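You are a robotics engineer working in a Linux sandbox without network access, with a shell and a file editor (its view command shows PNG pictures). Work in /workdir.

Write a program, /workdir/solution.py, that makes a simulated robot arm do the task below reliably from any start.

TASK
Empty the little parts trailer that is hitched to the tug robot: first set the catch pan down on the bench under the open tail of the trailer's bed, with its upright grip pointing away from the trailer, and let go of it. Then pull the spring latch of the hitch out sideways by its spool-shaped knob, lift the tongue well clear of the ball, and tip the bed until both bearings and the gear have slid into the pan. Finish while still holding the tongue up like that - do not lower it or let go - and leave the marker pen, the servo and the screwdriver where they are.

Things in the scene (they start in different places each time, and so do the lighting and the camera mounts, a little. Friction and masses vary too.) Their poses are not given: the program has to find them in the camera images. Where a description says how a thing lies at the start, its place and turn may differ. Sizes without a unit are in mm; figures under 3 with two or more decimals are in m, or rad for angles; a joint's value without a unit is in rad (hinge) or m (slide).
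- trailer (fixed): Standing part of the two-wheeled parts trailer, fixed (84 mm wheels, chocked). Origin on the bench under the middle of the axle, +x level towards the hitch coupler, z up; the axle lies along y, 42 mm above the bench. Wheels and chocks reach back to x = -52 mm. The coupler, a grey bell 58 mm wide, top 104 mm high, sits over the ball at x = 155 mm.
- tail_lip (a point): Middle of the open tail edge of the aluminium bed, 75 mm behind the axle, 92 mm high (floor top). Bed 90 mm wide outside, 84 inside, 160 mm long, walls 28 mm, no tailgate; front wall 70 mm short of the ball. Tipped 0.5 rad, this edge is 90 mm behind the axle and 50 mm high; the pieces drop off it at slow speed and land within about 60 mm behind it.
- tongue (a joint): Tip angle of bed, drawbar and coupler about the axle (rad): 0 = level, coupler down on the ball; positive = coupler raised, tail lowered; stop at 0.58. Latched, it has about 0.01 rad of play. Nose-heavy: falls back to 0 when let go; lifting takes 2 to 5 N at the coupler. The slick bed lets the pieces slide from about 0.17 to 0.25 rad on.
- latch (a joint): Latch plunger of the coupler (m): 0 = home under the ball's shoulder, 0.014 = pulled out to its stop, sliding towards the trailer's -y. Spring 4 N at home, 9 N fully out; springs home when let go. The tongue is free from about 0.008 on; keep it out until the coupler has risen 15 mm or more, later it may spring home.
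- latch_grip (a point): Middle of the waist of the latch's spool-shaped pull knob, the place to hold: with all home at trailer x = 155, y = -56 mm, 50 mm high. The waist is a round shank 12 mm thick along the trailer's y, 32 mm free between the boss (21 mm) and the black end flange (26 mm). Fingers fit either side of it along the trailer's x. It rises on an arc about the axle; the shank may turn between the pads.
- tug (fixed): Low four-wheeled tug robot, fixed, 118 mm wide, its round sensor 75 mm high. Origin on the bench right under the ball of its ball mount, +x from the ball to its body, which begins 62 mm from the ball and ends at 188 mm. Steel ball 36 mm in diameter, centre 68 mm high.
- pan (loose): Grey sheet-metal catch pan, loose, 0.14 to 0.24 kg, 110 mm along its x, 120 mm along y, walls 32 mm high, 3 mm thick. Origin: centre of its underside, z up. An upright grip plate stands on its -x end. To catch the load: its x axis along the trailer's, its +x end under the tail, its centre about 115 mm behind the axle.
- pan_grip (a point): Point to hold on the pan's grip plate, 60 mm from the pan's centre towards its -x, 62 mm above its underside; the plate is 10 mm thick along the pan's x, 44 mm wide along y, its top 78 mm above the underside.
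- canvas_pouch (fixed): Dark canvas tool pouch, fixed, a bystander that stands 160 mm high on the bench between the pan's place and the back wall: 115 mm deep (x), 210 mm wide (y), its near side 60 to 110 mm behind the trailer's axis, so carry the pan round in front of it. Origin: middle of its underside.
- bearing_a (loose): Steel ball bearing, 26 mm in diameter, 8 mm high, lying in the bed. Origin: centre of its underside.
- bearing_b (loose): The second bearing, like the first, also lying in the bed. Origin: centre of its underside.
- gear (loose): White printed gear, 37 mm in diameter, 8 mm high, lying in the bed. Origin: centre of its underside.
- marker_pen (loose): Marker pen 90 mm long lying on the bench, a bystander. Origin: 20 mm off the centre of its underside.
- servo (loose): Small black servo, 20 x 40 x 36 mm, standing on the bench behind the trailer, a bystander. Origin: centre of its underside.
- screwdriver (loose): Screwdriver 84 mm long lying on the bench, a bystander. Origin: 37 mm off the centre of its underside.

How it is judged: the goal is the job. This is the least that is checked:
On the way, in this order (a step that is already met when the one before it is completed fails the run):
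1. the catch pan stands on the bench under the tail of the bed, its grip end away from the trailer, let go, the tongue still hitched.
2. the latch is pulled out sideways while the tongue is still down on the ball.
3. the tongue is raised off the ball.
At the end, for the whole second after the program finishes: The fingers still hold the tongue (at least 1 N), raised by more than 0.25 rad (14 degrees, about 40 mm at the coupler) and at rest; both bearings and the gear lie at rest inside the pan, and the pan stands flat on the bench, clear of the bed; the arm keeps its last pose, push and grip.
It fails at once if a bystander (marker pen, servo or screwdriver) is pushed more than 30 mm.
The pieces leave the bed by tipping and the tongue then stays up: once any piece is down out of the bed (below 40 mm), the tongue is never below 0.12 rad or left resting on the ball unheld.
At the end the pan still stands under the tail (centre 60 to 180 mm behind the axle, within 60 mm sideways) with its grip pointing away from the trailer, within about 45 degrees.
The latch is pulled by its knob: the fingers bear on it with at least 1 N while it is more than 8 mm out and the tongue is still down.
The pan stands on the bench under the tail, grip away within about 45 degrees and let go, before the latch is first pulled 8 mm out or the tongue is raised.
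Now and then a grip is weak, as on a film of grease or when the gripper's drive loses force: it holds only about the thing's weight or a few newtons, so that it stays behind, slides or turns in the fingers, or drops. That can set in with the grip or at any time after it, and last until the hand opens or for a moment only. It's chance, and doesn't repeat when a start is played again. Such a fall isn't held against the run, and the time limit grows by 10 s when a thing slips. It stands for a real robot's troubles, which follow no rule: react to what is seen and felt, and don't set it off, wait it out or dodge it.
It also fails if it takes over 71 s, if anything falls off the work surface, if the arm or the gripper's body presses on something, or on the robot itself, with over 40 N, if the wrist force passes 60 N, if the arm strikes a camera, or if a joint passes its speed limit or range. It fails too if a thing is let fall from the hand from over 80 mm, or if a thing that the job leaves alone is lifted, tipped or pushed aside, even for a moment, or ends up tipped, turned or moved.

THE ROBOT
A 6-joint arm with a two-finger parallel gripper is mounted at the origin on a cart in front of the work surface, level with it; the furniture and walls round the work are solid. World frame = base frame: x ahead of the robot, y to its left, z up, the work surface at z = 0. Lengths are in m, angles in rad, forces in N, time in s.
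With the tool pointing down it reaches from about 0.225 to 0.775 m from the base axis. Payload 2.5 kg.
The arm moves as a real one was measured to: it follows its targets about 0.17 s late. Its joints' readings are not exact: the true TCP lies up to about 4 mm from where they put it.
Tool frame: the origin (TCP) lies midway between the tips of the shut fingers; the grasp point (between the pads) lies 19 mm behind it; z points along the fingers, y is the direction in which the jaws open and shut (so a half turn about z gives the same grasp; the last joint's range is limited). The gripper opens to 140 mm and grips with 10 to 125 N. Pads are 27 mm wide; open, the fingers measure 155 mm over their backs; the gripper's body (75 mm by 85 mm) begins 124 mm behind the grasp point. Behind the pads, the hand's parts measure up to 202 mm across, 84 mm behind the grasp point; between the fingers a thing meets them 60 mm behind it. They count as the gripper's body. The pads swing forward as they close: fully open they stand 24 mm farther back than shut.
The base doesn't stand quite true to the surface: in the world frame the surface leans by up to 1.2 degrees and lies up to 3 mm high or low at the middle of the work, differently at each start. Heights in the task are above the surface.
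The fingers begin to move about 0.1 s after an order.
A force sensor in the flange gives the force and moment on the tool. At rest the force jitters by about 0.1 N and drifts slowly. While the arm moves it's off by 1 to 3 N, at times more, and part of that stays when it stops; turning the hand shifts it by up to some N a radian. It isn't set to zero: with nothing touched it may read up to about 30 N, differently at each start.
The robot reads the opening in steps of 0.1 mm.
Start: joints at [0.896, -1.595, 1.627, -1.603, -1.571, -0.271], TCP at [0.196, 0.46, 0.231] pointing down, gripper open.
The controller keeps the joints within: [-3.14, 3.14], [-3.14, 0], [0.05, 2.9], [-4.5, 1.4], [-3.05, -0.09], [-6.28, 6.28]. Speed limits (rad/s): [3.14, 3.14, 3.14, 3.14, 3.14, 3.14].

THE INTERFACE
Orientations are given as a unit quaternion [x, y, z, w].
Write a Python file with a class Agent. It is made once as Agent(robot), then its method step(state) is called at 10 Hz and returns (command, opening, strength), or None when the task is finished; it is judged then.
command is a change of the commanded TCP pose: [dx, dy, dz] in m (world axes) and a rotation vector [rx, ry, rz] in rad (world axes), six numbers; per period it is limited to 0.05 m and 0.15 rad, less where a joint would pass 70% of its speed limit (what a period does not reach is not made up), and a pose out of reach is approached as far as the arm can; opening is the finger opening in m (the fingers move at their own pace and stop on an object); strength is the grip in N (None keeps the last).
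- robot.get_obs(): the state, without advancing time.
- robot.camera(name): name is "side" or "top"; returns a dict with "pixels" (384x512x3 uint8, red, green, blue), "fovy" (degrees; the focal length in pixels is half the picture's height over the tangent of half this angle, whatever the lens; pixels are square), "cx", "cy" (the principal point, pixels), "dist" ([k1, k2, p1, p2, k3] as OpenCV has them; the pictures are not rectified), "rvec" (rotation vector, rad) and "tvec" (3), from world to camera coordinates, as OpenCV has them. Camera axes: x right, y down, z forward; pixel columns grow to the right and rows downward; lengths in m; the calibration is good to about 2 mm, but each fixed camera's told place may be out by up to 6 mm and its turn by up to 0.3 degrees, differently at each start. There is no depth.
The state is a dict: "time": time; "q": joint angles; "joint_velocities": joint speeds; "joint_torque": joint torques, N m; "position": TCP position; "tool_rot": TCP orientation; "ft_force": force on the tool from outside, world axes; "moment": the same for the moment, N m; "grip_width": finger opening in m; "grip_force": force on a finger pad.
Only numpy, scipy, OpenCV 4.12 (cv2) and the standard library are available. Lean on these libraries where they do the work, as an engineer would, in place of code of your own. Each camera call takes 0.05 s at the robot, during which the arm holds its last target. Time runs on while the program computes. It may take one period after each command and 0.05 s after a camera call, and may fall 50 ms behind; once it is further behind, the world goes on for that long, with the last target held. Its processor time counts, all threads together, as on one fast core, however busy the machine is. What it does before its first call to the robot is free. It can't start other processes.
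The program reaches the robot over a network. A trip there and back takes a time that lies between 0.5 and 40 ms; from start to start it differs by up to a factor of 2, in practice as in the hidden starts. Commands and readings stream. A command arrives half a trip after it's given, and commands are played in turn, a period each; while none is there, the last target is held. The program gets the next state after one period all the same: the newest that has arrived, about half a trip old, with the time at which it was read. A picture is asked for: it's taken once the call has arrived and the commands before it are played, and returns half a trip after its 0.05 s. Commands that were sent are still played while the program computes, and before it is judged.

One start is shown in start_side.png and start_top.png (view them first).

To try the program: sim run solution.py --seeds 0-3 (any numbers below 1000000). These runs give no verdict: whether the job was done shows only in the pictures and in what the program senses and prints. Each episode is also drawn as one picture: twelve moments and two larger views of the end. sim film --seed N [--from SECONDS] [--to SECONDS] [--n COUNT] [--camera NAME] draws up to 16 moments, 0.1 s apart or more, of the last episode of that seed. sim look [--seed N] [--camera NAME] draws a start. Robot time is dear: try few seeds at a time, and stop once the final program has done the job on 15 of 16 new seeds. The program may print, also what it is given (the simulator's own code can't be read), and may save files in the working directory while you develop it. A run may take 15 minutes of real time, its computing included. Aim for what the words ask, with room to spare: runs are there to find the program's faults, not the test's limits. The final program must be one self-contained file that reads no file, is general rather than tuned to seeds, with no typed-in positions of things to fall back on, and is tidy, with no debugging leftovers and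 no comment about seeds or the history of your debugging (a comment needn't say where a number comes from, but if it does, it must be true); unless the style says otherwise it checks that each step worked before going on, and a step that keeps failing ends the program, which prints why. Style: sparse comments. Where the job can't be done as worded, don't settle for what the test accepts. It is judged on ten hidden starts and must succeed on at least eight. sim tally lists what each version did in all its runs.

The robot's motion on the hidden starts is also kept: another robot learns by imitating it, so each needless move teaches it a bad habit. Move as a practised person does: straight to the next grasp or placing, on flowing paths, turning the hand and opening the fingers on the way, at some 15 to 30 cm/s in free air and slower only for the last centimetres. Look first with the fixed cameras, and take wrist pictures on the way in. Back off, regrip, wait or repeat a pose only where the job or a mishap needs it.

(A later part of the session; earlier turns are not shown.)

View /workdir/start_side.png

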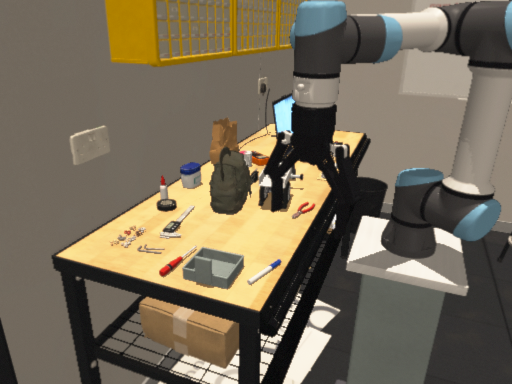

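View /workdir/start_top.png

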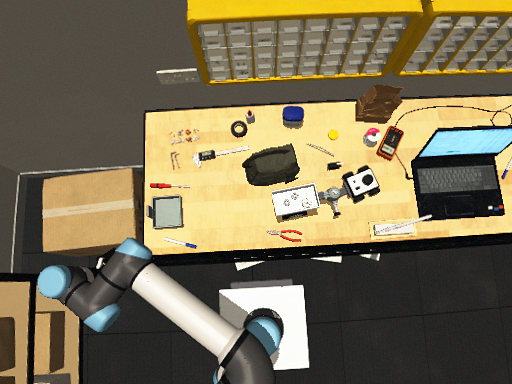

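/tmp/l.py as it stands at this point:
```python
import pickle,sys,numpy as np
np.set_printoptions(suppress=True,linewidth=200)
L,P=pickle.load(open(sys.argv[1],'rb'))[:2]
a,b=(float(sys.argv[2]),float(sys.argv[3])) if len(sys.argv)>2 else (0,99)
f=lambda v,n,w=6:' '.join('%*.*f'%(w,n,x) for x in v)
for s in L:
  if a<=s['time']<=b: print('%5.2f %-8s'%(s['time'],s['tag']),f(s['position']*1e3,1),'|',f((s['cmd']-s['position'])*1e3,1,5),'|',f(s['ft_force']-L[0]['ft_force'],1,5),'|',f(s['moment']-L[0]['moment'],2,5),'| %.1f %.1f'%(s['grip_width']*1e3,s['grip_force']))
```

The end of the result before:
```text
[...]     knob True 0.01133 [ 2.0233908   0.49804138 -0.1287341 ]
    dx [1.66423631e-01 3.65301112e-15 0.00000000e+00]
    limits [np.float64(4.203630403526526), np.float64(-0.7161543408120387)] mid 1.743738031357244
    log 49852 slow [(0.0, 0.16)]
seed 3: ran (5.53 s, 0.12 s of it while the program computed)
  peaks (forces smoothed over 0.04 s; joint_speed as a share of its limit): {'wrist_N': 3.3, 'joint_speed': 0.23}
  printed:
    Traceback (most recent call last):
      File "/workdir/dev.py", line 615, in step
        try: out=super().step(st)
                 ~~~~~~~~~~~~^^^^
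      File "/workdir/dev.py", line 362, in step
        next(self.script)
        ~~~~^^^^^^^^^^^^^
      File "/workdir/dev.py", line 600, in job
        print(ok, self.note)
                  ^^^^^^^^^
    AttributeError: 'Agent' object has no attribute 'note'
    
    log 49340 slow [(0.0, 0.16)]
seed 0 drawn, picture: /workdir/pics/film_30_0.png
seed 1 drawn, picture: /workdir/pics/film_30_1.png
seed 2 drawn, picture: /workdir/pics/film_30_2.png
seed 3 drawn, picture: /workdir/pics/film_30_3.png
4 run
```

```bash
cd /workdir; python3 /tmp/l.py log/r_49340.pkl 2; echo; python3 /tmp/l.py log/r_49852.pkl 2.3; python3 /tmp/l.py log/r_51448.pkl 5 13
```

View /workdir/pics/film_30_2.png

View /workdir/pics/film_30_0.png

```text

 5.02 deliver_p/move      427.9   50.5   72.1 |  -1.0  -6.7 -20.7 |   3.7  -4.0  -1.2 | -0.22 -0.03  0.01 | 9.6 18.5
 5.12 deliver_p/move      427.4   46.0   66.0 |  -0.4  -2.1 -20.5 |   3.0  -3.6  -1.3 | -0.17 -0.03 -0.01 | 9.6 18.5
 5.22 deliver_p/move      427.0   44.5   57.8 |  -0.1  -0.5 -15.0 |   4.2  -4.0  -0.9 | -0.11 -0.03 -0.01 | 9.6 18.5
 5.32 deliver_p/set_down  426.8   44.1   50.5 |   0.1  -0.2  -8.5 |   4.1  -3.2  -3.0 | -0.08 -0.07 -0.01 | 9.6 18.5
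 5.42 deliver_p/set_down  426.7   44.0   45.8 |   0.2  -0.1  -4.5 |   3.6  -3.0  -2.2 | -0.08 -0.05 -0.00 | 9.6 18.5
 5.52 deliver_p/set_down  426.7   44.0   43.3 |   0.2  -0.1  -2.9 |   3.5  -3.9  -1.4 | -0.11 -0.06 -0.01 | 9.6 18.5
 5.62 deliver_p/set_down  426.8   44.0   41.9 |   0.1  -0.1  -2.3 |   3.4  -3.1  -1.1 | -0.09 -0.05  0.00 | 9.6 18.5
 5.72 deliver_p/set_down  426.8   44.0   41.0 |   0.1  -0.1  -2.1 |   4.0  -3.4  -1.9 | -0.11 -0.06 -0.01 | 9.6 18.5
 5.82 deliver_p/set_down  426.8   44.0   40.1 |   0.1  -0.0  -2.1 |   4.1  -2.9  -1.5 | -0.08 -0.05  0.01 | 9.6 18.5
 5.92 deliver_p/set_down  426.8   44.0   39.3 |   0.1  -0.0  -2.1 |   4.3  -3.3  -1.5 | -0.11 -0.07 -0.01 | 9.6 18.5
 6.02 job/deliver_p       427.0   43.9   38.7 |  -0.1  -0.0   0.3 |   1.4  -2.0  10.2 |  0.05  0.98 -0.06 | 9.6 20.0
 6.12 job/deliver_p       427.4   43.9   38.6 |  -0.5   0.1   0.4 |  -0.3  -1.5  17.5 |  0.27  1.58 -0.09 | 9.6 21.0
 6.28 deliver_p/release   427.1   43.9   38.9 |  -0.2   0.0   0.2 |   3.8  -3.0  -0.3 | -0.19 -0.10  0.02 | 9.6 18.9
 6.38 tip/move            426.9   43.9   38.9 |  -0.1  -0.1   4.0 |   4.0  -2.8  -0.5 | -0.17 -0.06 -0.02 | 27.7 0.0
 6.48 tip/move            426.8   43.9   39.1 |  -0.2  -0.5  13.2 |   3.8  -2.8  -0.6 | -0.15 -0.05 -0.00 | 39.9 0.0
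 6.58 tip/move            426.8   43.9   41.2 |  -1.0  -1.9  27.6 |   3.7  -2.9  -1.0 | -0.16 -0.06 -0.01 | 40.0 0.0
 6.68 tip/move            426.6   43.6   47.2 |  -3.5  -5.5  43.7 |   4.7  -2.9  -1.5 | -0.15 -0.05 -0.01 | 40.0 0.0
 6.78 tip/move            426.1   42.6   59.0 |  -7.2 -10.4  52.3 |   3.1  -3.4  -1.6 | -0.14 -0.05 -0.01 | 40.0 0.0
 6.88 tip/move            424.8   40.1   76.5 | -10.5 -14.7  51.1 |   4.9  -2.7   0.3 | -0.12 -0.11 -0.01 | 40.0 0.0
 6.98 tip/move            422.0   35.6   96.2 | -11.6 -22.3  43.6 |   3.9  -2.6  -0.3 | -0.14 -0.08 -0.00 | 40.0 0.0
 7.08 tip/move            418.1   29.5  114.4 | -10.4 -37.9  35.1 |   4.3  -2.3   0.1 | -0.08 -0.05 -0.02 | 40.0 0.0
 7.18 tip/move            414.0   20.1  129.4 |  -7.7 -54.9  26.5 |   3.4  -1.1   0.3 | -0.02 -0.06  0.00 | 40.0 0.0
 7.28 tip/move            410.8    4.3  141.3 |  -5.0 -66.1  18.4 |   4.1  -2.1  -0.2 | -0.04 -0.03 -0.01 | 40.0 0.0
 7.38 tip/move            408.7  -17.6  150.0 |  -2.8 -71.4  11.9 |   4.0  -2.5   0.3 | -0.10 -0.06 -0.01 | 40.0 0.0
 7.48 tip/move            407.5  -42.7  155.9 |  -1.3 -73.5   7.2 |   3.9  -1.9  -0.0 | -0.12 -0.05 -0.01 | 40.0 0.0
 7.58 tip/move            407.1  -69.1  159.6 |  -0.2 -74.3   3.9 |   5.0  -2.6  -0.9 | -0.15 -0.07 -0.00 | 40.0 0.0
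 7.68 tip/move            407.1  -96.1  161.8 |   0.6 -74.7   1.5 |   2.5  -2.8   0.2 | -0.15 -0.07 -0.01 | 40.0 0.0
 7.78 tip/move            407.5 -123.2  163.0 |   1.1 -74.8  -0.7 |   4.2  -1.6  -0.9 | -0.13 -0.06 -0.01 | 40.0 0.0
 7.88 tip/move            408.1 -150.4  163.3 |   1.4 -74.0  -3.0 |   3.5  -2.3   0.8 | -0.14 -0.06 -0.01 | 40.0 0.0
 7.98 tip/move            408.9 -177.6  162.9 |   1.6 -69.9  -5.6 |   2.8  -3.2  -0.0 | -0.17 -0.06 -0.01 | 40.0 0.0
 8.08 tip/move            409.7 -204.3  161.6 |   1.8 -62.7  -8.7 |   4.0  -2.2   0.2 | -0.18 -0.07 -0.01 | 40.0 0.0
 8.18 tip/move            410.5 -229.1  159.4 |   2.0 -53.3 -12.6 |   3.7  -2.9   0.2 | -0.21 -0.06  0.00 | 40.0 0.0
 8.28 tip/move            411.3 -251.1  155.8 |   2.4 -41.2 -17.8 |   4.1  -3.0  -0.1 | -0.23 -0.06  0.01 | 40.0 0.0
 8.38 tip/move            412.2 -269.3  150.8 |   2.8 -25.3 -25.4 |   2.8  -3.3   0.9 | -0.25 -0.04 -0.00 | 40.0 0.0
 8.48 tip/move            413.2 -282.9  143.6 |   3.0 -12.3 -37.3 |   3.9  -4.2   1.1 | -0.30 -0.06 -0.01 | 40.0 0.0
 8.58 tip/move            414.3 -290.5  133.3 |   2.7  -4.9 -48.4 |   3.8  -3.4   0.0 | -0.26 -0.06  0.00 | 40.0 0.0
 8.68 tip/move            415.6 -293.9  118.3 |   1.8  -1.5 -51.7 |   3.7  -3.9  -0.1 | -0.21 -0.05  0.01 | 40.0 0.0
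 8.78 tip/move            416.6 -295.1   99.5 |   1.0  -0.2 -47.9 |   5.2  -3.2   0.3 | -0.19 -0.06 -0.00 | 40.0 0.0
 8.88 tip/move            417.2 -295.5   80.5 |   0.4   0.3 -40.5 |   3.5  -3.0  -0.9 | -0.17 -0.07 -0.01 | 40.0 0.0
 8.98 tip/move            417.5 -295.5   63.6 |   0.2   0.4 -31.8 |   3.3  -3.7   0.7 | -0.18 -0.07 -0.01 | 40.0 0.0
 9.08 tip/move            417.6 -295.4   49.8 |   0.1   0.3 -22.0 |   2.6  -3.8   0.2 | -0.17 -0.05  0.00 | 40.0 0.0
 9.18 tip/move            417.6 -295.2   39.2 |   0.1   0.2 -14.1 |   3.7  -3.5   0.3 | -0.16 -0.06 -0.02 | 40.0 0.0
 9.28 tip/settle          417.6 -295.1   32.3 |   0.1   0.0  -7.2 |   4.0  -3.3   0.5 | -0.15 -0.05 -0.02 | 40.0 0.0
 9.38 tip/settle          417.7 -295.1   28.0 |   0.0   0.0  -2.9 |   4.3  -2.8  -0.6 | -0.15 -0.07 -0.01 | 40.0 0.0
 9.48 job/tip             417.6 -295.0   25.9 |   0.1  -0.0  -0.9 |   4.0  -3.5  -0.3 | -0.17 -0.07 -0.01 | 40.0 0.0
 9.58 tip/close           417.7 -295.0   25.3 |   0.0  -0.0  -0.3 |   3.8  -3.5  -0.1 | -0.19 -0.07 -0.01 | 40.0 0.0
 9.75 tip/close           417.7 -295.1   25.1 |   0.0  -0.0  -0.0 |   3.4  -4.0  -0.1 | -0.19 -0.07 -0.00 | 40.0 0.0
 9.85 tip/close           417.8 -295.7   25.3 |  -0.1   0.6  -0.2 |   5.0 -14.0   0.6 | -3.21 -0.44  0.11 | 24.3 15.5
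 9.95 tip/wait            417.8 -295.9   25.3 |  -0.1   0.9  -0.3 |   4.8  -9.9  -1.3 | -2.25 -0.41  0.10 | 24.3 15.5
10.05 tip/wait            417.8 -295.9   25.3 |  -0.1   0.9  -0.3 |   4.7 -10.1  -1.6 | -2.24 -0.42  0.08 | 24.3 15.5
10.15 job/tip             417.8 -295.9   25.3 |   0.0   0.2  -0.3 |   4.8 -10.0  -1.6 | -2.22 -0.42  0.10 | 24.3 15.5
10.25 job/tip             417.8 -296.0   25.3 |   0.1  -0.4  -0.3 |   4.3  -9.7  -1.0 | -2.18 -0.41  0.09 | 24.3 15.5
10.35 job/tip             417.8 -296.2   25.3 |   0.2  -0.6  -0.2 |   4.1  -8.2  -0.5 | -1.61 -0.17  0.07 | 24.3 15.4
10.45 job/tip             417.8 -296.3   25.2 |   0.1  -0.6  -0.2 |   3.2  -4.8   0.9 | -0.72  0.10  0.06 | 24.3 15.4
10.55 job/tip             417.9 -296.5   25.1 |   0.1  -0.2  -0.1 |   2.7  -2.1   2.6 |  0.10  0.35  0.02 | 24.3 15.5
10.65 job/tip             417.9 -296.6   25.1 |   0.0   0.1  -0.0 |   2.3  -0.9   3.7 |  0.54  0.51  0.01 | 24.3 15.5
10.75 job/tip             417.9 -296.6   25.1 |  -0.0   0.4  -0.0 |   1.6  -0.8   3.5 |  0.53  0.50 -0.02 | 24.3 15.5
10.85 job/tip             417.9 -296.5   25.1 |  -0.1   0.5  -0.1 |   2.4  -1.6   3.0 |  0.28  0.38  0.03 | 24.3 15.5
10.95 tip/wait            417.9 -296.4   25.2 |  -0.1   0.4  -0.1 |   2.9  -2.9   2.4 | -0.09  0.24  0.02 | 24.3 15.5
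11.05 tip/wait            417.9 -296.3   25.2 |  -0.0   0.4  -0.1 |   3.3  -4.0   1.6 | -0.46  0.12  0.04 | 24.3 15.5
11.15 tip/wait            417.9 -296.3   25.2 |  -0.0   0.3  -0.1 |   3.4  -4.6   0.8 | -0.64  0.07  0.05 | 24.3 15.5
11.25 job/tip             417.9 -296.3   25.2 |   0.5   0.4  -0.2 |   3.5  -4.9   0.9 | -0.68  0.05  0.05 | 24.3 15.5
11.35 job/tip             417.9 -296.3   25.2 |   0.9   0.5  -0.2 |   3.1  -4.8   1.0 | -0.71  0.11  0.06 | 24.3 15.4
11.45 job/tip             418.0 -296.3   25.2 |   1.4   0.5  -0.1 |   1.0  -4.9   1.5 | -0.76  0.72  0.06 | 24.3 15.4
11.55 tip/wait            418.1 -296.3   25.1 |  -1.7   0.1  -0.1 |  -1.1  -4.8   2.5 | -0.80  1.60  0.07 | 24.3 15.2
11.65 tip/wait            418.1 -296.3   25.1 |  -1.8   0.1  -0.0 |  -2.7  -4.7   3.3 | -0.78  2.04  0.07 | 24.3 15.2
11.75 tip/wait            417.7 -296.3   25.2 |  -1.4   0.1  -0.2 |   5.8  -5.1   0.8 | -0.65 -0.62  0.03 | 24.3 15.6
11.85 tip/wait            417.4 -296.4   25.3 |  -1.0   0.2  -0.3 |   8.2  -5.1  -0.8 | -0.72 -1.50  0.03 | 24.3 15.6
11.95 job/tip             417.1 -296.4   25.3 |  -1.2   0.1  -0.3 |   9.1  -5.0  -1.5 | -0.73 -1.55  0.04 | 24.3 15.6
12.05 job/tip             416.9 -296.4   25.3 |  -1.6   0.1  -0.3 |   8.7  -4.9  -1.3 | -0.73 -1.56  0.04 | 24.3 15.6
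12.15 job/tip             416.7 -296.5   25.3 |  -1.8   0.1  -0.2 |   9.3  -5.0  -1.2 | -0.75 -1.60  0.03 | 24.3 15.6
12.25 job/tip             416.3 -296.5   25.3 |  -1.9   0.0  -0.3 |   9.3  -4.6  -1.2 | -0.74 -1.65  0.05 | 24.3 15.6
12.35 job/tip             415.8 -296.6   25.3 |  -1.9   0.0  -0.3 |   9.3  -4.6  -1.3 | -0.74 -1.68  0.05 | 24.3 15.6
12.45 job/tip             415.4 -296.7   25.3 |  -2.0   0.0  -0.3 |   9.0  -4.8  -1.1 | -0.74 -1.72  0.03 | 24.3 15.6
12.55 job/tip             414.9 -296.8   25.3 |  -2.0   0.0  -0.3 |   9.7  -4.8  -1.1 | -0.76 -1.79  0.04 | 24.3 15.7
12.65 job/tip             414.4 -296.8   25.3 |  -2.0   0.0  -0.3 |  10.1  -4.7  -1.3 | -0.78 -1.86  0.03 | 24.3 15.7
12.75 job/tip             413.9 -296.9   25.3 |  -2.0   0.0  -0.3 |   9.7  -4.8  -1.2 | -0.78 -1.92  0.04 | 24.3 15.7
12.85 job/tip             413.5 -297.0   25.3 |  -2.0   0.0  -0.3 |  10.2  -4.8  -1.5 | -0.80 -1.99  0.04 | 24.3 15.7
12.95 job/tip             413.0 -297.1   25.3 |  -2.1   0.0  -0.3 |  10.4  -5.2  -1.7 | -0.82 -2.03  0.02 | 24.3 15.7
Traceback (most recent call last):
  File "/tmp/l.py", line 4, in <module>
    a,b=(float(sys.argv[2]),float(sys.argv[3])) if len(sys.argv)>2 else (0,99)
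                                  ~~~~~~~~^^^
IndexError: list index out of range
Traceback (most recent call last):
  File "/tmp/l.py", line 4, in <module>
    a,b=(float(sys.argv[2]),float(sys.argv[3])) if len(sys.argv)>2 else (0,99)
                                  ~~~~~~~~^^^
IndexError: list index out of range
```

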